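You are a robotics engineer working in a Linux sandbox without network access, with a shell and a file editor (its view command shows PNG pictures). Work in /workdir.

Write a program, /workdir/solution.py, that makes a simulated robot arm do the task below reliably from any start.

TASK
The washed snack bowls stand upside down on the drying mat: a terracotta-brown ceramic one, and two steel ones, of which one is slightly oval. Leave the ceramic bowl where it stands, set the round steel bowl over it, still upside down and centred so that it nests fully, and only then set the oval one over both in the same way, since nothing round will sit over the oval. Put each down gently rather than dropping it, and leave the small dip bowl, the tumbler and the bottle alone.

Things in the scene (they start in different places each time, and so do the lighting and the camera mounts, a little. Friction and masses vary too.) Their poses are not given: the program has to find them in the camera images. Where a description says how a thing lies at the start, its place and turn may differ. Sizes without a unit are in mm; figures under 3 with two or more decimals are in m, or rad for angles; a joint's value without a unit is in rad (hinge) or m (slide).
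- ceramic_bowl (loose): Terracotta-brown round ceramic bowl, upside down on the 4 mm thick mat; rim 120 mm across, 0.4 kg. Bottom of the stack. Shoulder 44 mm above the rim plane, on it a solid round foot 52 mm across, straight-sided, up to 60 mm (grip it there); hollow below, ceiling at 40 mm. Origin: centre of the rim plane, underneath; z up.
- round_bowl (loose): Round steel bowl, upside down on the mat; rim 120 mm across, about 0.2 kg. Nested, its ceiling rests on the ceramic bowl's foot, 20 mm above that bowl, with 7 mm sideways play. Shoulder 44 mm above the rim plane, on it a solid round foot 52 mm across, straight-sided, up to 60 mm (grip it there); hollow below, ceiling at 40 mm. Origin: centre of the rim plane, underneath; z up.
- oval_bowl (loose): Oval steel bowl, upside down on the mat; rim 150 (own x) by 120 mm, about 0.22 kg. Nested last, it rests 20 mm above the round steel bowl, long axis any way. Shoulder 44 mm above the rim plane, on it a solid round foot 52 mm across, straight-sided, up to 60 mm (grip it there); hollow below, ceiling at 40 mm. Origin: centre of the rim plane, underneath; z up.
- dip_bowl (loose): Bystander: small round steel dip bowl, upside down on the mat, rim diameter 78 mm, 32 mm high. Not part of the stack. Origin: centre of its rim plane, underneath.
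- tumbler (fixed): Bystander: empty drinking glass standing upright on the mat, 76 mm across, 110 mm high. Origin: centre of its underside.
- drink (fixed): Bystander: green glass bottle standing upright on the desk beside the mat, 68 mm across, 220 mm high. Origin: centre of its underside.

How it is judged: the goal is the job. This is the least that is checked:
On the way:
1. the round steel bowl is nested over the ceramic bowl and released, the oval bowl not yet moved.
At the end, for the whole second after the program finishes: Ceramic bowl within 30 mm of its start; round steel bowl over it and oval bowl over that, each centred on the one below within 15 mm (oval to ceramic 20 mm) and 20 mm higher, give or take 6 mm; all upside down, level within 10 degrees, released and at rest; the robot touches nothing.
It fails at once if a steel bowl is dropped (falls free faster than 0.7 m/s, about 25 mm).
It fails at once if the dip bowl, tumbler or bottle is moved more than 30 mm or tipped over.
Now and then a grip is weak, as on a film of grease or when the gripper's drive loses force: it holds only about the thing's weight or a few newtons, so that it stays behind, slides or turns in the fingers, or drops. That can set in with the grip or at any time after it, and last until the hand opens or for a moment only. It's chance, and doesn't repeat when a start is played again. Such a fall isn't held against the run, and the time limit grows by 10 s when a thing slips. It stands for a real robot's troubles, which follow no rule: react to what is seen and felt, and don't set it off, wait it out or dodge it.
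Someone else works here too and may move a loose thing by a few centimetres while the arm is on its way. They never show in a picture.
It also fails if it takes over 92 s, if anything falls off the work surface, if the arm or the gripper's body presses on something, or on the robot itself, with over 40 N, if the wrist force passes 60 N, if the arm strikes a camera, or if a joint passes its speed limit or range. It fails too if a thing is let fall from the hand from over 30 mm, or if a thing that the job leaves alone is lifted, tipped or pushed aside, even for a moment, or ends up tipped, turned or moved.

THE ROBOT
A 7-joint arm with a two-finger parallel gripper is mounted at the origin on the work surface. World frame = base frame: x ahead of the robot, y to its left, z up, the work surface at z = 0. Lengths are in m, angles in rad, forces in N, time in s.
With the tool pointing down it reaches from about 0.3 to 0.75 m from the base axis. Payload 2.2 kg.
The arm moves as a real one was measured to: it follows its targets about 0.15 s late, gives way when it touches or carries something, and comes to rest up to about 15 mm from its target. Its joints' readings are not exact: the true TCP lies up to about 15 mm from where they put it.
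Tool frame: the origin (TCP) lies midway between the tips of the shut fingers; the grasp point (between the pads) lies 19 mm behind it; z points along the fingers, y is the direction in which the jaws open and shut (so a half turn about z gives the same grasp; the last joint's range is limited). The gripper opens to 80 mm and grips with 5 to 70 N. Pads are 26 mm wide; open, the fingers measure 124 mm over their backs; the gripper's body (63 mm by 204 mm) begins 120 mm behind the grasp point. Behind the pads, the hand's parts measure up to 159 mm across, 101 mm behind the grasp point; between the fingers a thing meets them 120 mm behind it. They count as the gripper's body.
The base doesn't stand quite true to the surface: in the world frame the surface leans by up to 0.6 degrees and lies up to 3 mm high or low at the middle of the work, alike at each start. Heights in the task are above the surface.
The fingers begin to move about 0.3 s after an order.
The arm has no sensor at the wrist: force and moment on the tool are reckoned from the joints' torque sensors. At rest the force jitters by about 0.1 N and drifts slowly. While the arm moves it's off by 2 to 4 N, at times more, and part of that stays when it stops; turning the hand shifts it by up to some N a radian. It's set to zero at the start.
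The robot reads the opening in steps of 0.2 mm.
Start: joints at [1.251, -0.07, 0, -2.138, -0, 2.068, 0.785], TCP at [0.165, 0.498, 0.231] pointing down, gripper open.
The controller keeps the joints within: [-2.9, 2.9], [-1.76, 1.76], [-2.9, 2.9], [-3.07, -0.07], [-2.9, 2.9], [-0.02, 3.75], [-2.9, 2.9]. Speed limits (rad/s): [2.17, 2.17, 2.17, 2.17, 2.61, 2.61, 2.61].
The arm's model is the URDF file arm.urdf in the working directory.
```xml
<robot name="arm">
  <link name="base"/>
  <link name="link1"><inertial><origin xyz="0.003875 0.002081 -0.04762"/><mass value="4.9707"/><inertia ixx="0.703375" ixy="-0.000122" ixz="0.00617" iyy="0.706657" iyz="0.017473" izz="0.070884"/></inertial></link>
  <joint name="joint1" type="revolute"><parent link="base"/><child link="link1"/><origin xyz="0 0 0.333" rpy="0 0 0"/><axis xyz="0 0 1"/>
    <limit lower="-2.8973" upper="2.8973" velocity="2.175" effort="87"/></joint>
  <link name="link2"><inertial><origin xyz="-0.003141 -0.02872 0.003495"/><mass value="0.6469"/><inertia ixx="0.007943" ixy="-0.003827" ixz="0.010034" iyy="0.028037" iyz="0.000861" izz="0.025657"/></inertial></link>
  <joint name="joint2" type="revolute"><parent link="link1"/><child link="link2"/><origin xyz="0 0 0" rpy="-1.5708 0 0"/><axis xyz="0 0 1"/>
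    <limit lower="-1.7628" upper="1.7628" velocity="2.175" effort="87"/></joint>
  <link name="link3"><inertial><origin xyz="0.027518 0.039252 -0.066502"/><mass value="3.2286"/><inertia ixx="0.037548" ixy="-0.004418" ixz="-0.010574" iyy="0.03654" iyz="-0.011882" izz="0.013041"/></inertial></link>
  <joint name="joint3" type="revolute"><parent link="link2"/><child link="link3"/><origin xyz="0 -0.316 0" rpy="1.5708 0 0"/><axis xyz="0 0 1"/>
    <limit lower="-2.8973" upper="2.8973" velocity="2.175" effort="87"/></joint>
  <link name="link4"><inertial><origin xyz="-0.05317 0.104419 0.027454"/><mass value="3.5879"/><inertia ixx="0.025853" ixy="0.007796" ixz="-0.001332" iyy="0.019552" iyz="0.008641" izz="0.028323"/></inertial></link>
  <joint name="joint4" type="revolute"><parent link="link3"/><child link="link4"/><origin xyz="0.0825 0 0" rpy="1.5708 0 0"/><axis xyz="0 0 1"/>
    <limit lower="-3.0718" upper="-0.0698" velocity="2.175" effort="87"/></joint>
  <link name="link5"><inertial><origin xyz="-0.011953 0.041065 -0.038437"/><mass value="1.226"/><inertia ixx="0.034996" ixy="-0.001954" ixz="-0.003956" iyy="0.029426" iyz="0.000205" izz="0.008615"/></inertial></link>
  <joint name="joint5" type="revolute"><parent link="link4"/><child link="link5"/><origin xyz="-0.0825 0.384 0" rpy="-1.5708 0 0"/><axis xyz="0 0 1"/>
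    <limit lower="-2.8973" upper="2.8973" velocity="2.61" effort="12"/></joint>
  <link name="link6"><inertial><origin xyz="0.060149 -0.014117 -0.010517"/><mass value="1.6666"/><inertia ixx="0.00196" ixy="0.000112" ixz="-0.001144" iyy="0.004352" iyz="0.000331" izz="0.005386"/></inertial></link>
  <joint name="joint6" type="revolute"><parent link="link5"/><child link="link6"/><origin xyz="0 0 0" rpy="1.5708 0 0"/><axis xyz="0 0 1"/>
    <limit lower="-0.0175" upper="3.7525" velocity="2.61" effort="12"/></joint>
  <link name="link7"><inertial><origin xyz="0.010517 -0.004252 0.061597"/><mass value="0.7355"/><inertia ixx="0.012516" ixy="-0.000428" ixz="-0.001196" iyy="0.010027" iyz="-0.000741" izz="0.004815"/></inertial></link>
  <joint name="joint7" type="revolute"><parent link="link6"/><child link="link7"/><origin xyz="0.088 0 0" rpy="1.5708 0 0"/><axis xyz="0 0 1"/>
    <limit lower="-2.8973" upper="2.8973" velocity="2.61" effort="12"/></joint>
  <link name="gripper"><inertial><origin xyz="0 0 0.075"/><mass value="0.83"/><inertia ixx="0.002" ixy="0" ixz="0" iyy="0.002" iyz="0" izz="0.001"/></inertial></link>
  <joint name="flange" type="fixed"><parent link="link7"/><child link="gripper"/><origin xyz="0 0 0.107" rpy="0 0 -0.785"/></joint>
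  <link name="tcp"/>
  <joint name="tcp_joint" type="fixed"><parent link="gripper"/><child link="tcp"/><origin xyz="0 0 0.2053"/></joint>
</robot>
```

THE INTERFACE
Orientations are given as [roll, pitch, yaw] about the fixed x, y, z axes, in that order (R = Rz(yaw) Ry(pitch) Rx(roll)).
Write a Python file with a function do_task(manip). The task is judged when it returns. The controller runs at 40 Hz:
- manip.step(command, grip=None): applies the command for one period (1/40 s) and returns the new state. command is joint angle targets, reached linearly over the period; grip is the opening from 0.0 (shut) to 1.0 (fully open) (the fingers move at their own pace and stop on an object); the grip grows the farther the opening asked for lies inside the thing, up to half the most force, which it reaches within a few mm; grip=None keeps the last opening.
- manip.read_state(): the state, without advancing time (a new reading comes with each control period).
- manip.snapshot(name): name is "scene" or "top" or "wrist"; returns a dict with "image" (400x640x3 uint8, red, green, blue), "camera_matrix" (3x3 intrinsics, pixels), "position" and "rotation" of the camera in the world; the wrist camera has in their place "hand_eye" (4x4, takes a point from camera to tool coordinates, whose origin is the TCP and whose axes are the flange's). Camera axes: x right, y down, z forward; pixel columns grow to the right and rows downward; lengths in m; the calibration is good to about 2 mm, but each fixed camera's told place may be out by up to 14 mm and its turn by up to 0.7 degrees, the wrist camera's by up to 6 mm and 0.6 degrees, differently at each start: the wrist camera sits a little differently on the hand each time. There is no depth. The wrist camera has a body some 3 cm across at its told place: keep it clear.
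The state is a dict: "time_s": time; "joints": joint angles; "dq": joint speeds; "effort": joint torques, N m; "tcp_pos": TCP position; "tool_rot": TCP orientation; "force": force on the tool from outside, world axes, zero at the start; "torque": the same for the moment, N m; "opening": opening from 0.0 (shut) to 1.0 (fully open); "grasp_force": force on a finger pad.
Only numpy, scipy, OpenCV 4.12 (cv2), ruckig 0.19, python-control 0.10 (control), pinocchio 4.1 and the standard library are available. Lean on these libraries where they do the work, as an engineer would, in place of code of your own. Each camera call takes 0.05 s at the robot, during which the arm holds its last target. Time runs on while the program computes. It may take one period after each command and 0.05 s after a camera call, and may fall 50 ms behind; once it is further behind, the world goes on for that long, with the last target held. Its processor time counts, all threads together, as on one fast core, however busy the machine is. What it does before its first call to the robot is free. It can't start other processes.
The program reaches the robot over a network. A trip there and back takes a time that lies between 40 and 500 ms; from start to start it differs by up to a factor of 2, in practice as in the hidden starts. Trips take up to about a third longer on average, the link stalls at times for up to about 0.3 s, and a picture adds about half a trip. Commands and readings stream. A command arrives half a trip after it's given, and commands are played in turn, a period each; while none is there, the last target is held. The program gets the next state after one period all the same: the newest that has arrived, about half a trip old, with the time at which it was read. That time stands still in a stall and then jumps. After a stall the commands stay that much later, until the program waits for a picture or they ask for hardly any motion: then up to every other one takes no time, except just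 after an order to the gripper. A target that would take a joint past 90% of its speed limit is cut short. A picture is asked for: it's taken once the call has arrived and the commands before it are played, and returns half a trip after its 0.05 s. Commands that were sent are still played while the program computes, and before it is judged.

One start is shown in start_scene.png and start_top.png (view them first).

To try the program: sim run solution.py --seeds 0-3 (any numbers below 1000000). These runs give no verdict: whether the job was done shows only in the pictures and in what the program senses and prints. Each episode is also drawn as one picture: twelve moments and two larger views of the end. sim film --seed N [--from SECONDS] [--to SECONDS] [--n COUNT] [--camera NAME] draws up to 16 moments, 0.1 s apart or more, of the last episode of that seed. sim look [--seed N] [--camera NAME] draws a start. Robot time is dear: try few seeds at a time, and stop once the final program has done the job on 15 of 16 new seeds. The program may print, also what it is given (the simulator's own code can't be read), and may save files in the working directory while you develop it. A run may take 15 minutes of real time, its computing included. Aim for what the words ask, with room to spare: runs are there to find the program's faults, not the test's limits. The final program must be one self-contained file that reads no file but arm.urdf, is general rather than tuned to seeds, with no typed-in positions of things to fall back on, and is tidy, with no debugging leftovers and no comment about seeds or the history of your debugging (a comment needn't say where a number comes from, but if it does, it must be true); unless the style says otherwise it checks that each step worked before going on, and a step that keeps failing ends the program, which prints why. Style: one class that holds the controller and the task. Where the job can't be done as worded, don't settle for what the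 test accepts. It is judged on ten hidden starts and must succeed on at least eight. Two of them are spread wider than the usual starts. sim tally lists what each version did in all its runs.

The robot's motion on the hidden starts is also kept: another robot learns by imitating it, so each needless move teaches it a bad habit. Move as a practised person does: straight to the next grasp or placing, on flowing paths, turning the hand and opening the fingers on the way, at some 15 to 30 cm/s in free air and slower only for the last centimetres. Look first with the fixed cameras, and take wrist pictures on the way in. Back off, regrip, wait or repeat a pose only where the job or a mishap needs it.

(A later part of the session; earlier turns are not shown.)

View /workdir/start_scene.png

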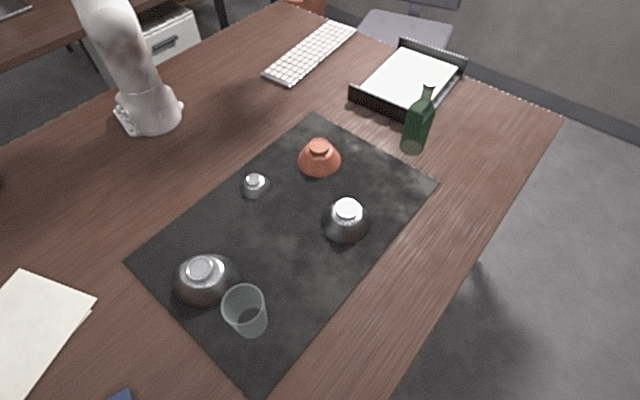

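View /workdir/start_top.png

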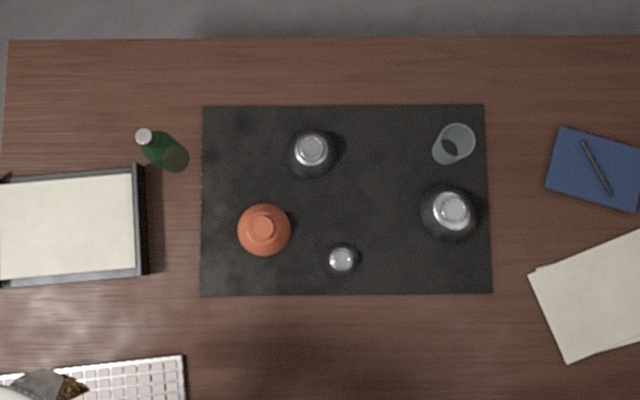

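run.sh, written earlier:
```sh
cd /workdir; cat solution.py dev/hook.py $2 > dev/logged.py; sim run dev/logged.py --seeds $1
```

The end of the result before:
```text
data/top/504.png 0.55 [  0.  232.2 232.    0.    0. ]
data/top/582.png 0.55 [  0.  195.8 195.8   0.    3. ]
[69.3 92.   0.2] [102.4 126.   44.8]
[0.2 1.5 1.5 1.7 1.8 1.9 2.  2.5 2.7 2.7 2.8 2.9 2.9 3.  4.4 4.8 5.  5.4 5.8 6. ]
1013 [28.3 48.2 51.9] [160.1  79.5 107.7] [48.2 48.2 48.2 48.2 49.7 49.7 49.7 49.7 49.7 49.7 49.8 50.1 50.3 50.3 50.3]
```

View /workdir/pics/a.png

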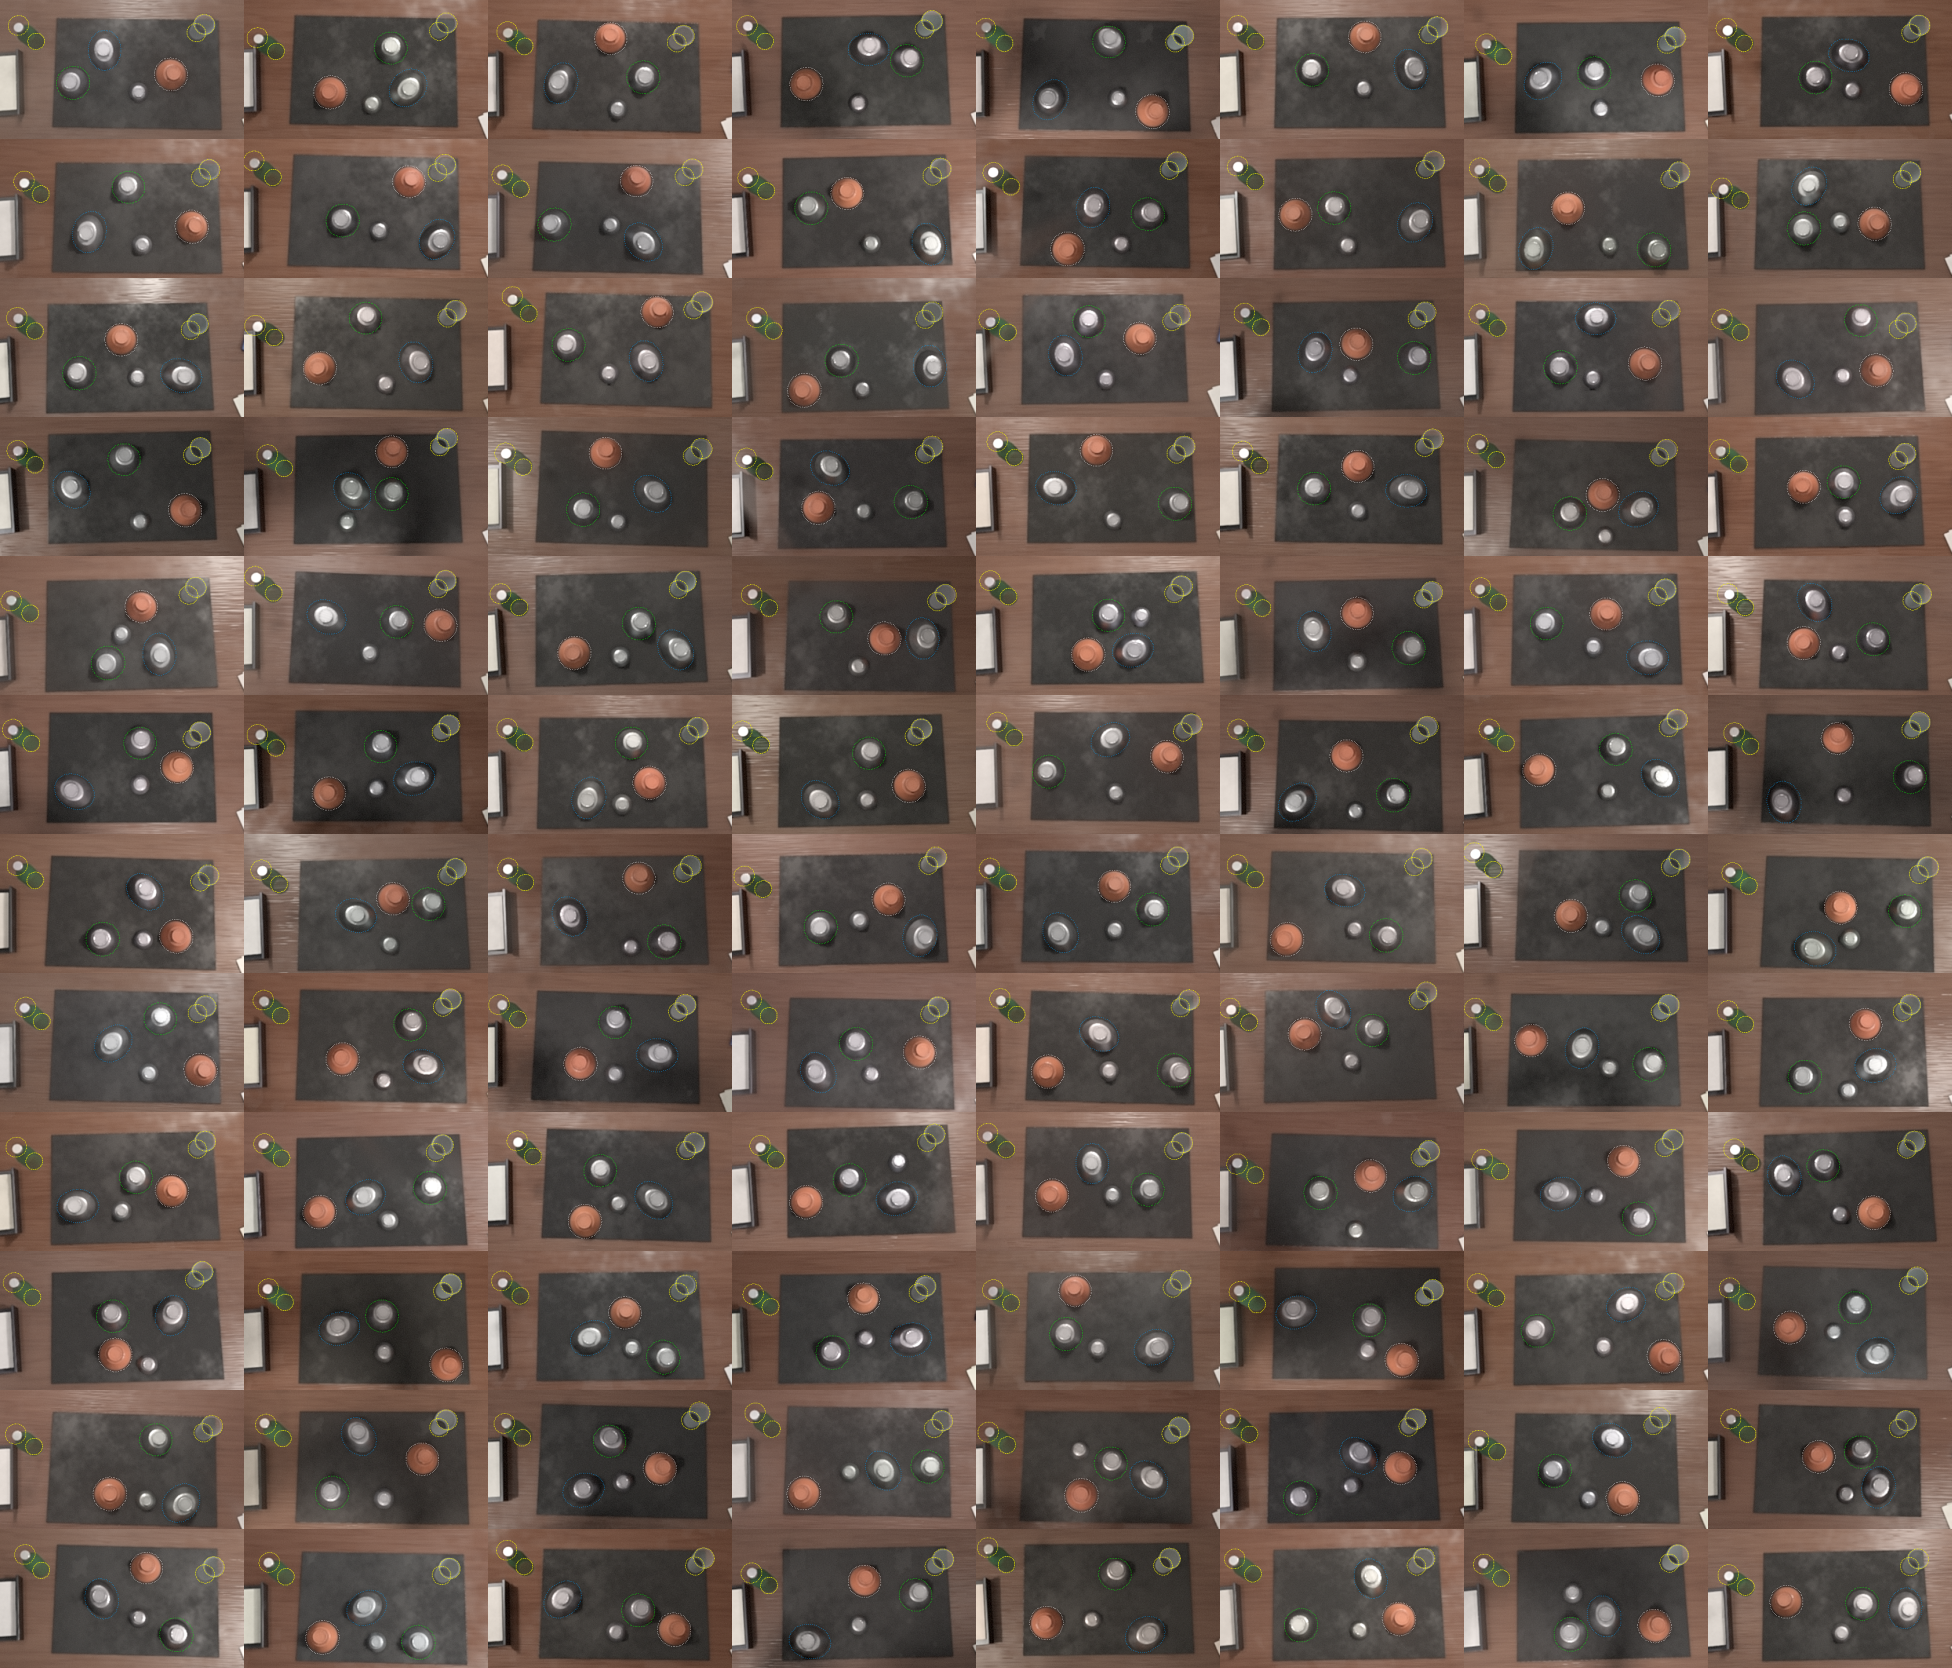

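```bash
cd /workdir; export OPENBLAS_NUM_THREADS=1; cat > dev/ov.py <<'E'
import sys,glob;sys.path.insert(0,'dev')
from off import *
import sv
np.set_printoptions(precision=2)
d=pickle.load(open('data/s2.pkl','rb'));d['top']['position']=[.4,.068,1.187];d['top']['rotation']=[-2.998,0,-1.571];c=d['top'];D=[]
a=np.arange(48)*np.pi/24;rs=np.arange(.026,.056,.001);Uv=np.c_[np.cos(a),np.sin(a),0*a]
def feats(b,v,p):
    S=b.sample(v.image,b.project(v,p[:3]-[0,0,.016]+Uv[:,None]*rs[:,None])).mean(2);L=np.log(S+10);o=[b.ovalness(v,p[:3])[0]]
    for X in(S,L):
        fall=np.maximum(X[:,:-4]-X[:,4:],0);w=fall**3
        for r in(rs[2:-2][fall.argmax(1)],(w@rs[2:-2])/(w.sum(1)+1e-9)):o+=[abs(np.mean(r*np.exp(2j*a)))*2e3,r.mean()*1e3];o.append(o[-1]+o[-2])
    return np.array(o)
for f in sorted(glob.glob('data/top/*')):
    c['image']=cv2.imread(f)[...,::-1].copy();b=sv.BowlStacker(Fake(d));v=b.view(c,pin.SE3(pin.rpy.rpyToMatrix(np.array(c['rotation'])),np.array(c['position'])).homogeneous);b.find_bowls(v)
    x=feats(b,v,b.bowls['oval'])-feats(b,v,b.bowls['round']);s=np.sign(np.sign(x).sum());D.append(x*s)
    if s<0:print('swap',f)
D=np.array(D);print(D.mean(0));print(D.min(0));print(D.mean(0)/D.std(0));W=np.sort(np.array(sv.W)[:,1]);print(W[:25])
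E
python3 dev/ov.py
```

```text
swap data/top/504.png
swap data/top/560.png
swap data/top/582.png
[0.2  2.54 3.68 6.22 2.57 3.6  6.17 2.77 3.96 6.73 2.75 3.52 6.27]
[-0.41 -2.65 -0.48 -1.48 -2.43  0.59 -0.05 -2.93 -0.46  0.24 -1.86  0.61  0.19]
[1.96 1.13 2.6  2.33 1.29 3.06 2.52 1.24 2.69 2.79 1.54 2.87 2.69]
[48.16 49.74 50.33 50.33 51.59 52.24 52.43 53.09 53.63 61.54 61.92 61.93 62.53 62.55 62.7  62.93 63.01 63.17 63.18 63.21 63.25 63.45 63.48 63.55 63.87]
```

```bash
cd /workdir; export OPENBLAS_NUM_THREADS=1; PYTHONPATH=dev python3 - <<'E'
from p import patch
patch([
(("            if 0.058 < width","    def find_bystanders"),'''            if 0.057 < width < 0.09 and length < 0.12:
                steel.append(np.r_[patch.mean(axis=0), STANDING, 0, 0, 0])
            if len(steel) == 2:
                steel.sort(key=lambda pose: self.shoulder_radius(view, pose))
                self.bowls["round"], self.bowls["oval"] = steel
                return True
        return False

    def shoulder_radius(self, view, pose):
        """Mean distance from a steel bowl's axis at which its brightness falls off."""
        radii = np.arange(0.026, 0.056, 0.001)
        spokes = np.array([self.heading(angle)[:3] for angle in np.arange(48) * np.pi / 24])
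        points = (pose - FOOT_HEIGHT * UP)[:3] + spokes[:, None] * radii[:, None]
        grey = self.sample(view.image, self.project(view, points)).mean(axis=2)
        fall = np.maximum(grey[:, :-4] - grey[:, 4:], 0.01) ** 3
        return np.mean(fall @ radii[2:-2] / fall.sum(axis=1))

'''),
(("        best, most = None","            if most > GOOD"),'''        best, most, others = None, MIN_SUPPORT, []
        for pose, support in self.candidates(view, name, guess, reach):
            if support <= most or any(np.linalg.norm((pose - other)[:2]) < 0.03 and support < score + 0.05
                                      for other, score in others):
                continue
            if self.is_bowl(view, name, pose, support):
                best, most = pose, support
            else:
                others.append((pose, support))
'''),
(('        """Go over a bowl and find','    def hover'),'''        """Go over a bowl and find it with the wrist camera, from higher up if need be."""
        for height, reach in ((LOOK_HEIGHT, 0.08), (0.14, 0.16), (0.22, 0.26)):
            self.hover(name, base, height)
            view = self.look(calibrate=True)
            pose = self.locate(view, name, self.bowls[name], reach)
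            swapped = pose is None and not self.told_apart and self.swap_if_oval(view, reach)
            if pose is not None:
                self.bowls[name] = pose
            if swapped or (pose is not None and height > LOOK_HEIGHT):
                self.hover(name, base, LOOK_HEIGHT)
                pose = self.locate(self.look(calibrate=True), name, self.bowls[name], 0.08)
            if pose is not None:
                self.bowls[name], self.told_apart = pose, True
                return
        raise RuntimeError(f"the {name} bowl is nowhere to be seen with its foot up")

    def swap_if_oval(self, view, reach):
        """Exchange the steel bowls' names if the one taken for round is oval from close by."""
        known = self.bowls
        self.bowls = {**known, "round": known["oval"], "oval": known["round"]}
        pose = self.locate(view, "oval", known["round"], reach)
        self.told_apart = pose is not None
        self.bowls = {**self.bowls, "oval": pose} if self.told_apart else known
        return self.told_apart

'''),
("        self.obstacles = []  ","        self.told_apart = False                             # round from oval, by the wrist camera\n        self.obstacles = []  "),
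("        self.hand_eye = None\n",""),
])
E
python3 dev/replay.py 'data/old/*' | grep -E "NONE|FALSE"; python3 dev/replay.py 'data/r*'| grep -E "NONE|FALSE"
cp solution.py dev/sv.py; sed -i '/sv\.[RW]/d' dev/tt.py; python3 dev/tt.py
cat > dev/w3.py <<'E'

def _s(s):
    BowlStacker.survey(s);s.bowls['round'],s.bowls['oval']=s.bowls['oval'],s.bowls['round']
_B.survey=_s
E
sh dev/run.sh 16 "dev/drop.py dev/w.py dev/w3.py" | grep -v mounts;sh dev/run.sh 17 "dev/w2.py" | grep -v mounts
```

```text
65136 | r 0.84 z57 t0.0 | r 0.82 z139 t0.0 | c 0.84 z57 t0.8 | r 0.94 z77 t0.0 | o 0.80 z60 t0.0 | o 0.82 z158 t1.1 | r 0.94 z79 t0.1 | o 0.76 z99 t0.0FALSE oval True None
97804 | r 0.75 z62 t0.1 | r 0.80 z146 t0.0 | c 0.70 z60 t0.0 | r 0.74 z79 t20.9 | r 0.80 NONE | c 0.70 NONE | r 0.78 NONE | c 0.71 NONE | r 0.80 NONE | c 0.70 NONE | r 0.74 NONE | c 0.68 NONE
data/top/560.png 1.6 [  0.  294.8 293.4   0.    3. ]
seed 16: stopped at 31.50 s: the program stopped with an error, or used up its computing time (31.5 s, 2.48 s of it while the program computed)
  peaks (forces smoothed over 0.04 s; joint_speed as a share of its limit): {'wrist_N': 8.04, 'joint_speed': 0.31}; upsets: ['round_bowl was moved 20 mm at 2.6 s']
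  printed:
    Traceback (most recent call last):
      File "/workdir/dev/logged.py", line 845, in do_task
        try:b.run()
            ~~~~~^^
      File "/workdir/dev/logged.py", line 99, in run
        self.stack("oval", "round")
        ~~~~~~~~~~^^^^^^^^^^^^^^^^^
      File "/workdir/dev/logged.py", line 121, in stack
        self.approach(name, base)
        ~~~~~~~~~~~~~^^^^^^^^^^^^
      File "/workdir/dev/logged.py", line 131, in approach
        pose = self.locate(view, name, self.bowls[name], reach)
      File "/workdir/dev/logged.py", line 837, in locate
        s.best=0;p=super().locate(v,n,g,r);s.say('locate',n,'sup %.2f'%s.best,*([None] if p is None else [p*_U,'d',((p-g)*_U)[:3],'rel',(np.linalg.inv(s.hand)@s.frame(p))[:3,3]*1e3]))
                   ~~~~~~~~~~~~~~^^^^^^^^^
      File "/workdir/dev/logged.py", line 581, in locate
        for pose, support in self.candidates(view, name, guess, reach):
                             ~~~~~~~~~~~~~~~^^^^^^^^^^^^^^^^^^^^^^^^^^
      File "/workdir/dev/logged.py", line 597, in candidates
        yield self.search(view, shape, starts, reach, (-0.012, 0, 0.012))
              ~~~~~~~~~~~^^^^^^^^^^^^^^^^^^^^^^^^^^^^^^^^^^^^^^^^^^^^^^^^
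      File "/workdir/dev/logged.py", line 641, in search
        np.split(self.match(view, shape, start, places), len(rises))):
                 ~~~~~~~~~~^^^^^^^^^^^^^^^^^^^^^^^^^^^^
      File "/workdir/dev/logged.py", line 713, in match
        grain = cv2.remap(view.grain, u / depth, v / depth, cv2.INTER_NEAREST)
    cv2.error: OpenCV(4.12.0) /io/opencv/modules/imgproc/src/imgwarp.cpp:1713: error: (-215:Assertion failed) dst.cols < SHRT_MAX && dst.rows < SHRT_MAX && src.cols < SHRT_MAX && src.rows < SHRT_MAX in function 'remap'
    
    3.17 locate round sup 0.76 None
    3.17 locate oval sup 0.77 [526.8 234.6  60.9 -56.1   0.   -0. ] d [ 9.9 19.1 -0.1] rel [  8.2  21.6 -59.6]
    5.26 locate round sup 0.72 [574.9  16.8  59.1   0.    1.3   0.9] d [32.2 12.1 -1.9] rel [ 13.   34.2 -62. ]
    7.20 grasp None open 48.4 F 35.2 rel [ 0.2 -0.  10.9]
    9.07 locate round sup 0.73 [504.1 -53.6 142.8   0.1   0.   -0. ] d [-0.9  0.2  0.4] rel [-0.3 -0.7 11.3]
    9.07 locate ceramic sup 0.91 [ 440.3 -117.4   61.6    0.     0.7    0.9] d [12.3 13.6  2.5] rel [ 29.7 -85.7 -70. ]
    9.59 at 0.085
    9.59 INJECT
    The round bowl slipped from the fingers.
    11.62 locate round sup 0.82 [511.2 -45.1  84.3   0.1  -8.3  11.7] d [ 9.7 12.9  2.8] rel [  3.2  14.2 -56.7]
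    14.12 grasp None open 45.7 F 26.3 rel [-0.6 -0.9 12.8]
    15.53 locate round sup 0.70 [512.  -33.  141.8   0.6  -7.2   3.1] d [-1.9  5.2 -6.3] rel [-6.1 -0.3  6.5]
    15.53 locate ceramic sup 0.86 [ 439.8 -117.8   61.     0.     0.6    1.1] d [-0.5 -0.5 -0.6] rel [  38.3 -102.4  -74.4]
    17.45 lower True off [ 1.2 -0.2 20.5] dF 6.4
    18.21 locate round sup 0.74 [ 441.9 -117.1   80.1    0.4    1.5   -0.3] d [ 0.9  1.  -1.5] rel [-6.8 -0.1  5.4]
    21.00 locate oval sup 0.82 [526.7 235.5  59.8 -56.4   0.8   0.5] d [-0.1  0.8  0.7] rel [ 10.7   1.2 -58.7]
    22.67 grasp None open 46.9 F 35.2 rel [-0.1 -0.1 11.1]
    24.93 locate oval sup 0.79 [466.7 -11.3 160.1 -52.3   0.   -0. ] d [-0.6 -0.8 -3. ] rel [ 0.4 -1.   8.1]
    24.93 locate round sup 0.90 [ 442.6 -116.7   80.2    0.4   -0.     0.1] d [0.6 0.4 0.1] rel [ 85.1 -68.1 -71.9]
    25.80 at 0.0618377427737679
    25.80 INJECT
    The oval bowl slipped from the fingers.
    27.82 locate oval sup 0.43 None
    29.54 locate oval sup 0.48 None
    tag 97804 trip 0.16
seed 16 drawn, picture: /workdir/pics/film_27_16.png
1 run
seed 17: ran (38.93 s, 1.23 s of it while the program computed)
  peaks (forces smoothed over 0.04 s; joint_speed as a share of its limit): {'wrist_N': 19.76, 'joint_speed': 0.41}
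  printed:
    4.68 locate round sup 0.87 [ 536.8 -233.6   58.2    0.    -0.    -0. ] d [ 19.3 -16.   -2.8] rel [  1.9 -22.3 -62.5]
    5.83 grasp was in the way of the fingers open 79.8 F 14.1 rel [ 1.1  0.9 -0.5]
    The round bowl was in the way of the fingers.
    7.53 locate round sup 0.84 [ 536.8 -233.3   58.7    0.    -0.    -0. ] d [26.4 -9.   0.4] rel [  9.3 -29.4 -57.8]
    9.50 grasp None open 48.4 F 35.2 rel [-1.5 -0.5 11.6]
    11.81 locate round sup 0.79 [511.   -7.5 144.2   0.   -0.   -0. ] d [-0.3  1.1  3. ] rel [-0.6  0.1 14.6]
    11.81 locate ceramic sup 0.85 [515.9  93.5  62.4   0.   -0.   -0. ] d [15.9 -9.5  4.1] rel [ 96.2  29.4 -67.2]
    14.14 lower False off [-4.7 -3.7 21.8] dF 8.2
    Looking again: the round bowl does not seat on the ceramic one.
    16.12 locate round sup 0.75 [622.5  58.  144.    0.   -4.9   1.4] d [-0.9  0.  -1.8] rel [-0.9  0.9 12.7]
    16.12 locate ceramic sup 0.87 [517.   95.1  62.   -0.   -0.    0. ] d [-12.5 -25.1  -0.4] rel [ -0.9 113.1 -68.8]
    18.20 lower True off [ 1.2  0.1 19.1] dF 2.6
    19.11 locate round sup 0.78 [519.2  95.6  82.2   0.2  -0.   -0. ] d [1.  0.3 1.1] rel [-0.4  0.4 13.8]
    21.29 locate oval sup 0.80 [664.5 -11.   57.6 -82.8   1.4  -0.8] d [ 18.2 -10.2  -0.6] rel [  6.  -20.7 -59.6]
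    23.41 grasp was not caught by its foot open 42.1 F 0.0 rel [-0.7 -0.8 10. ]
    The oval bowl was not caught by its foot.
    25.01 locate oval sup 0.80 [665.5  -9.   60.1 -86.3   0.   -0. ] d [ -8.2 -24.4   2.5] rel [-14.2   5.6 -57.7]
    26.77 grasp None open 47.3 F 30.7 rel [ 0.5  0.3 11.8]
    28.62 locate oval sup 0.80 [607.8  31.9 165.  -85.7  -0.   -0. ] d [-0.2 -0.6  0.2] rel [-0.2  0.4 12. ]
    28.62 locate round sup 0.91 [520.8  96.4  82.2   0.2   0.    0. ] d [ 1.6  0.8 -0. ] rel [ 51.4  95.9 -70.5]
    31.30 lower False off [ 8.6  2.4 19.3] dF 7.6
    Looking again: the oval bowl does not seat on the round one.
    33.28 locate oval sup 0.72 [589.1  46.4 163.8 -87.6  -0.   -0. ] d [0.2 0.4 1.3] rel [ 0.3  0.3 13.2]
    33.28 locate round sup 0.94 [509.   95.3  80.9   0.2   0.    0. ] d [17.9  3.6 -1.3] rel [ 37.4  86.6 -69.6]
    35.32 lower True off [-1.   0.  21.7] dF 3.7
    36.27 locate oval sup 0.86 [508.2  95.1 101.8 -86.8  -0.   -0. ] d [ 0.1 -0.2 -0.8] rel [-0.   0.4 12.5]
    Both steel bowls are nested over the ceramic one.
    tag 81358 trip 0.28
seed 17 drawn, picture: /workdir/pics/film_28_17.png
1 run
```

```bash
cd /workdir; python3 dev/show.py 97804; python3 - <<'E'
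import pickle,glob,numpy as np
for f in glob.glob('data/r*'):
    log=pickle.load(open(f,'rb'))[0];o=np.array([l[3]['opening']*80 for l in log]);h=np.array([l[3]['grasp_force']>30 for l in log]);i=np.flatnonzero(np.diff(h*1))+1
    print(f,[(round(float(o[a:b].min()),1),round(float(np.median(o[a:b])),1)) for a,b in zip(i[::2],i[1::2])])
E
```

View /workdir/pics/a.png

```text
data/r00275.pkl [(48.4, 48.4), (48.3, 48.3), (48.4, 48.4), (48.4, 48.4)]
data/r81358.pkl [(46.7, 46.7), (46.5, 46.5)]
data/r16592.pkl [(48.3, 48.3), (48.4, 48.4), (48.4, 48.4), (48.4, 48.4)]
data/r88892.pkl [(48.6, 48.6), (48.6, 48.6), (48.4, 48.4), (48.6, 48.6)]
data/r97804.pkl [(46.9, 48.4), (43.2, 43.2), (46.7, 46.7), (45.7, 45.7)]
```

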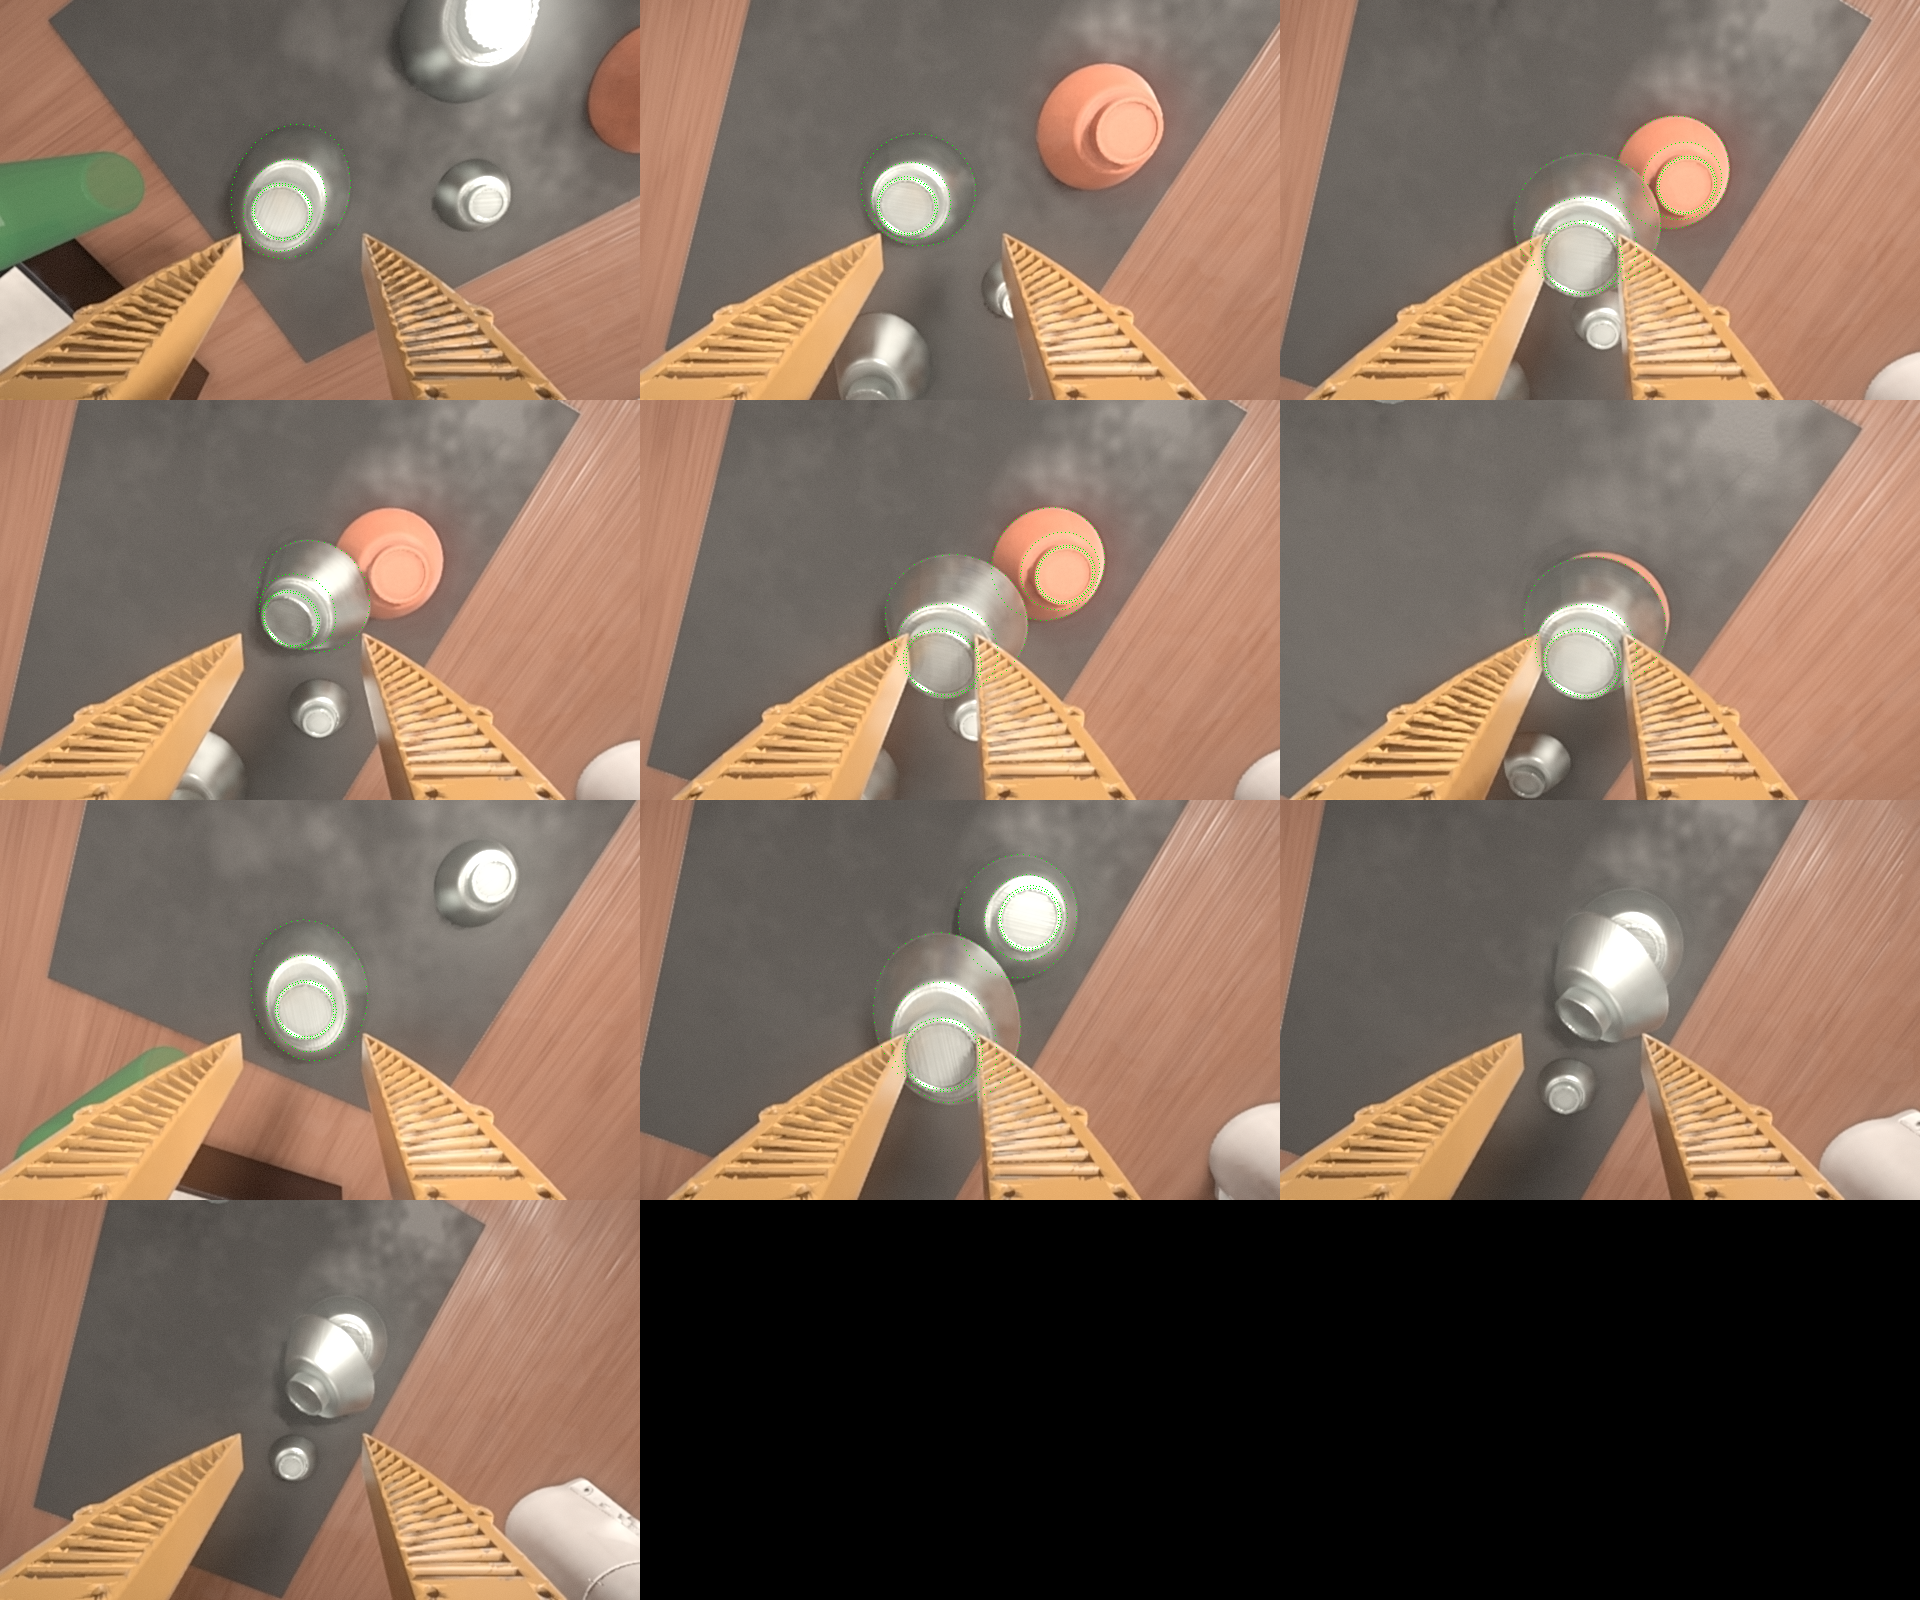

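```bash
cd /workdir; export OPENBLAS_NUM_THREADS=1; cp data/r97804.pkl data/r97805.pkl; PYTHONPATH=dev python3 - <<'E'
from p import patch
patch([
("SQUEEZE = 0.035\nEMPTY = 0.043                           # the soft fingers read about 48 mm on a foot","SQUEEZE = 0.032\nEMPTY = 0.040                           # the soft fingers read 43 to 49 mm on a foot"),
('''        _, normals, bare = self.trace(view, shape, pose)
''','''        if len(places) > 16000:         # cv2.remap takes a limited number of rows
            return np.concatenate([self.match(view, shape, pose, half) for half in np.array_split(places, 2)])
        _, normals, bare = self.trace(view, shape, pose)
'''),
(("        tilts = [tilt * self.heading","        for foot in"),"        tilts = self.tilts((0, 1), (0.17, 8), (0.34, 12), (0.52, 16), (0.7, 18))\n"),
(("    def find_feet","            best = places"),'''    def tilts(self, *cones):
        """Tilts spread evenly over (angle, count) cones."""
        return [angle * self.heading(2 * np.pi * way / count)[:2] for angle, count in cones for way in range(count)]

    def find_feet(self, view, guess, reach):
        """The places that look most like a foot, level or not, the best first."""
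        foot = self.rings([(0.024, 1, 0, RIDGE, 1)])
        places = self.grid(guess[:3], reach, 0.004, (-0.04, -0.02, 0, 0.02, 0.04))
        score = np.max([self.match(view, foot, np.r_[guess[:4], tilt], places)
                        for tilt in self.tilts((0, 1), (0.35, 6), (0.65, 10))], axis=0)
        for _ in range(5):
'''),
(("        for height, reach in (","            view = self.look(calibrate"),'''        for height, back, reach in ((LOOK_HEIGHT, LOOK_BACK, 0.08), (0.14, 0.10, 0.14), (0.22, 0.02, 0.22)):
            self.hover(name, base, height, back)
'''),
('''            if swapped or (pose is not None and height > LOOK_HEIGHT):
                self.hover(name, base, LOOK_HEIGHT)
''','''            rough = pose is not None and (height > LOOK_HEIGHT or np.linalg.norm((pose - self.ref)[4:]) > 0.2)
            if swapped or rough:
                self.hover(name, base, LOOK_HEIGHT, LOOK_BACK)
'''),
(("    def hover","        self.travel(options, max("),'''    def hover(self, name, base, height, back):
        """Travel to face a bowl's foot, with the hand already turned to suit the carry."""
        bowl = self.bowls[name]
        onward = self.bearing(self.bowls[base] - bowl)
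        options = []
        for yaw in self.yaws(bowl):
            foot = np.r_[bowl[:3], yaw, self.real_tilt(bowl)]
            stop = foot + np.r_[self.frame(foot)[:3, :3] @ [-back, 0, height], 0, 0, 0]
            later_turn = max(0, abs(self.wrap(yaw - onward)) - 1.2)
            options.append((stop, foot - GRIP_DEPTH * UP, 0.08 * later_turn))
'''),
('''        path = self.blend((shift * (1 - UP), 0.2, 0.02), (shift * UP, 0.15, 0.025),
                          (-GRIP_DEPTH * axis, 0.05, 0))''','''        descent = (shift @ axis) * axis
        path = self.blend((shift - descent, 0.2, 0.02), (descent, 0.15, 0.025), (-GRIP_DEPTH * axis, 0.05, 0))'''),
("LOOK_DISTANCE = ","LOOK_BACK = 0.010                       # and behind it, so that they hide little\nLOOK_DISTANCE = "),
])
E
python3 dev/replay.py 'data/r*'; sh dev/run.sh 16 "dev/drop.py dev/w.py dev/w3.py" | grep -v mounts
echo "WHEN=[lambda b:_d(b)<.125, lambda b:_ov(b) and _d(b)<.14]" > dev/w4.py; sh dev/run.sh 18 "dev/drop.py dev/w4.py" | grep -v mounts
```

```text
00275 | r 0.89 z61 t0.8 | r 0.84 z145 t1.2 | c 0.69 z60 t0.0 | r 0.87 z82 t17.2 | r 0.81 z143 t0.0 | c 0.77 z60 t0.0 | r 0.86 z81 t1.1 | o 0.89 z61 t0.7 | o 0.82 z166 t1.1 | r 0.86 z78 t0.0 | o 0.72 z90 t29.6 | o 0.77 z163 t0.0 | r 0.82 z78 t0.0 | o 0.80 z100 t1.1
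16592 | r 0.76 z62 t0.0 | r 0.74 z61 t0.0 | r 0.92 z146 t0.0 | c 0.83 z62 t0.1 | r 0.90 z81 t0.0 | o 0.86 z62 t0.0 | o 0.78 z63 t0.0 | o 0.74 z165 t0.0 | r 0.90 z82 t0.1 | o 0.87 z101 t0.0
81358 | r 0.87 z58 t0.1 | r 0.79 z59 t0.1 | r 0.79 z144 t0.0 | c 0.85 z62 t0.0 | r 0.75 z144 t5.1 | c 0.84 z62 t0.0 | r 0.78 z82 t0.0 | o 0.80 z58 t1.6 | o 0.80 z60 t0.0 | o 0.76 z165 t0.0 | r 0.87 z82 t0.0 | o 0.70 z164 t0.0 | r 0.94 z81 t0.0 | o 0.84 z102 t0.0
88892 | r 0.89 z58 t1.0 | r 0.79 z143 t1.6 | c 0.87 z62 t1.6 | r 0.82 z84 t32.2 | r 0.75 z147 t1.5 | c 0.89 z61 t1.6 | r 0.78 z82 t0.7 | o 0.87 z60 t0.0 | o 0.67 z165 t0.0 | r 0.84 z81 t1.3 | o 0.79 z91 t34.5 | o 0.71 z164 t2.0 | r 0.89 z81 t1.4 | o 0.86 z101 t1.2FALSE round False [529.9  -7.5 112.9  47.6 -15.8 -12.6] FALSE oval True None
97804 | r 0.76 NONE | o 0.77 z61 t0.0 | r 0.72 z59 t1.6 | r 0.72 z143 t0.0 | c 0.91 z62 t1.1 | r 0.82 z84 t14.3 | r 0.70 z142 t7.8 | c 0.86 z61 t1.2 | r 0.74 z80 t1.5 | o 0.82 z60 t1.0 | o 0.79 z160 t0.0 | r 0.88 z80 t0.1 | o 0.43 NONE | o 0.54 z84 t39.9
97805 | r 0.76 NONE | o 0.77 z61 t0.0 | r 0.72 z59 t1.6 | r 0.72 z143 t0.0 | c 0.91 z62 t1.1 | r 0.82 z84 t14.3 | r 0.70 z142 t7.8 | c 0.86 z61 t1.2 | r 0.74 z80 t1.5 | o 0.82 z60 t1.0 | o 0.79 z160 t0.0 | r 0.88 z80 t0.1 | o 0.43 NONE | o 0.54 z84 t39.9
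seed 16: ran (45.0 s, 3.49 s of it while the program computed)
  peaks (forces smoothed over 0.04 s; joint_speed as a share of its limit): {'wrist_N': 9.14, 'joint_speed': 0.32}; upsets: ['round_bowl was moved 20 mm at 2.6 s']
  printed:
    3.17 locate round sup 0.76 None
    3.17 locate oval sup 0.77 [526.8 234.6  61.  -55.8   0.   -0. ] d [ 9.9 19.1 -0. ] rel [  8.3  21.5 -59.5]
    5.42 locate round sup 0.76 [574.9  16.5  58.4   0.    1.5   0.7] d [32.2 11.7 -2.6] rel [ 13.1  34.1 -62.7]
    7.36 grasp None open 48.4 F 35.0 rel [-0.1  0.1 10.6]
    9.20 locate round sup 0.71 [503.4 -52.1 142.7   0.2   0.   -0. ] d [-1.1  0.3  1.3] rel [-0.9 -0.7 11.8]
    9.20 locate ceramic sup 0.93 [ 440.4 -117.3   61.5    0.     0.5    1. ] d [12.4 13.7  3.1] rel [ 30.7 -85.7 -69.5]
    10.05 at 0.04000000000000001
    10.05 INJECT
    The round bowl slipped from the fingers.
    12.16 locate round sup 0.64 [461.5 -81.8  78.8   0.2 -21.6  17. ] d [-7.3  7.1 -2.7] rel [  0.9  -3.6 -62.3]
    14.07 locate round sup 0.74 [460.6 -82.2  79.5   0.2 -21.6  17. ] d [-0.9 -0.3  0.7] rel [ 10.8  -2.6 -59.5]
    15.72 grasp None open 48.4 F 35.0 rel [ 0.1  0.2 11.8]
    17.83 locate round sup 0.78 [492.9 -20.4 145.    0.3  -1.1  -0.8] d [-0.6 -0.5  0.3] rel [ 0.3 -0.5 12.1]
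    17.83 locate ceramic sup 0.88 [ 440.  -117.4   60.8    0.     0.4    1. ] d [-0.4 -0.1 -0.7] rel [ 65.  -89.9 -72.3]
    19.81 lower True off [ 0.6  0.  20.8] dF 5.2
    20.60 locate round sup 0.74 [ 440.4 -117.8   81.6    0.4    0.    -0. ] d [-0.2 -0.4 -0. ] rel [ 0.3 -0.9 12.4]
    23.28 locate oval sup 0.83 [526.8 235.5  59.7 -56.9   0.7   0.4] d [-0.   0.9  1.3] rel [  9.7   1.1 -58.5]
    24.93 grasp None open 48.8 F 23.5 rel [-0.1 -0.1 10.9]
    27.20 locate oval sup 0.82 [465.4 -12.  165.3 -52.4   0.    0. ] d [-0.6 -0.6  0.9] rel [ 0.3 -0.9 11.8]
    27.20 locate round sup 0.89 [ 441.  -116.7   80.5    0.4   -0.     0.1] d [ 0.6  1.1 -1.1] rel [ 84.  -68.  -73.4]
    28.07 at 0.061003570255670776
    28.07 INJECT
    The oval bowl slipped from the fingers.
    30.13 locate oval sup 0.46 None
    32.23 locate oval sup 0.60 [454.9 -46.5  86.3 -38.8 -37.7  13.7] d [ -0.4  13.2 -14.2] rel [  87.     6.8 -154.2]
    35.13 locate oval sup 0.74 [453.2 -47.4  85.3 -45.7 -40.1  16.3] d [-1.7 -0.8 -1. ] rel [  9.6  -2.  -61.4]
    36.95 grasp None open 48.8 F 22.7 rel [-0.3 -0.  12.2]
    39.48 locate oval sup 0.81 [457.1  -7.3 165.4 -47.1  -0.   -0. ] d [ 0.1 -0.3  0.9] rel [ 0.1 -0.1 13.1]
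    39.48 locate round sup 0.90 [ 441.2 -116.7   79.7    0.4   -0.     0.1] d [ 0.2 -0.1 -0.8] rel [ 91.8 -61.5 -72.9]
    41.57 lower True off [ 0.3 -0.2 22. ] dF 5.0
    42.45 locate oval sup 0.79 [ 441.6 -116.6  100.4  -44.3    0.     0. ] d [-0.   0.4 -1.3] rel [-0.8 -0.5 11.8]
    Both steel bowls are nested over the ceramic one.
    tag 97804 trip 0.16
seed 16 drawn, picture: /workdir/pics/film_29_16.png
1 run
seed 18: ran (37.03 s, 2.61 s of it while the program computed)
  peaks (forces smoothed over 0.04 s; joint_speed as a share of its limit): {'wrist_N': 7.05, 'joint_speed': 0.6}; upsets: ['round_bowl was moved 35 mm at 3.7 s']
  printed:
    4.73 locate round sup 0.84 [ 516.6 -238.9   60.6   -0.     0.    -0. ] d [32.9  5.5 -0.4] rel [ 25.9 -27.8 -60.1]
    6.76 grasp None open 48.8 F 21.3 rel [-0.1 -0.1 11.5]
    8.54 INJECT
    9.38 locate round sup 0.56 [449.7  82.9  90.3   0.1  -2.2  -7.7] d [ -3.2   0.3 -55.8] rel [ -1.1   3.4 -44.3]
    9.38 locate ceramic sup 0.77 [429.1 185.1  63.9  -0.    0.   -0. ] d [-1.9 -4.9  3.3] rel [ 88.3  57.1 -70.6]
    9.79 lower False off [  20.5 -102.2   26.4] dF 0.0
    The round bowl slipped from the fingers.
    11.03 locate round sup 0.54 [444.8  70.5  88.5   0.1  -9.7 -16.9] d [ -4.7 -12.4   4.5] rel [ -3.5   1.6 -55.2]
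    12.91 locate round sup 0.81 [442.5  64.9  75.9   0.1  -7.4 -14.7] d [ -2.3  -5.6 -12.6] rel [  4.6   4.1 -72.4]
    14.89 grasp None open 48.6 F 35.0 rel [-0.7  0.7 14. ]
    16.42 locate round sup 0.61 [442.5  75.4 151.3   0.4  -0.    0. ] d [ 0.4  0.2 -0.1] rel [-0.4  0.5 13.9]
    16.42 locate ceramic sup 0.79 [428.7 186.2  63.   -0.    0.   -0. ] d [-0.3  1.  -1. ] rel [ 99.7  50.2 -74.1]
    18.76 lower True off [-0.2  0.5 19. ] dF 4.5
    19.59 locate round sup 0.82 [429.4 187.   82.8   0.2  -0.    0. ] d [0.9 0.4 0.8] rel [-0.1  0.1 14.6]
    21.99 locate oval sup 0.88 [656.   56.7  60.4 -78.7   0.    0. ] d [ 2.  -2.4 -0.2] rel [  8.3  -2.1 -59.8]
    23.70 grasp None open 48.4 F 35.5 rel [-0.2 -0.3 11. ]
    24.79 INJECT
    25.71 locate oval sup 0.51 None
    25.71 locate round sup 0.74 [420.1 193.2  82.3   0.2  -2.   -0.8] d [-9.3  6.1 -0.5] rel [ 45.9 113.3 -73.6]
    26.45 lower False off [105.2 -61.9  85.3] dF -0.0
    The oval bowl slipped from the fingers.
    27.70 locate oval sup 0.89 [547.1 133.7  61.8 -76.9  -0.   -0. ] d [ 21.8   2.5 -21.1] rel [ 15.5 -20.2 -79.3]
    29.79 grasp None open 48.4 F 35.0 rel [-1.5  0.1 12.5]
    31.34 locate oval sup 0.80 [517.9 143.8 166.1 -75.1  -0.    0. ] d [-0.2 -0.5 -0.2] rel [-1.9  0.2 12.3]
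    31.34 locate round sup 0.70 [423.4 191.4  83.8   0.2   0.   -0. ] d [ 3.2 -1.8  1.5] rel [ 31.9 100.5 -70.1]
    33.55 lower True off [ 1.5  1.  18.6] dF 3.5
    34.45 locate oval sup 0.83 [425.2 192.6 102.5 -76.2  -0.   -0. ] d [0.3 0.2 0.1] rel [-1.8  0.1 12.4]
    Both steel bowls are nested over the ceramic one.
    tag 79273 trip 0.22
seed 18 drawn, picture: /workdir/pics/film_30_18.png
1 run
```

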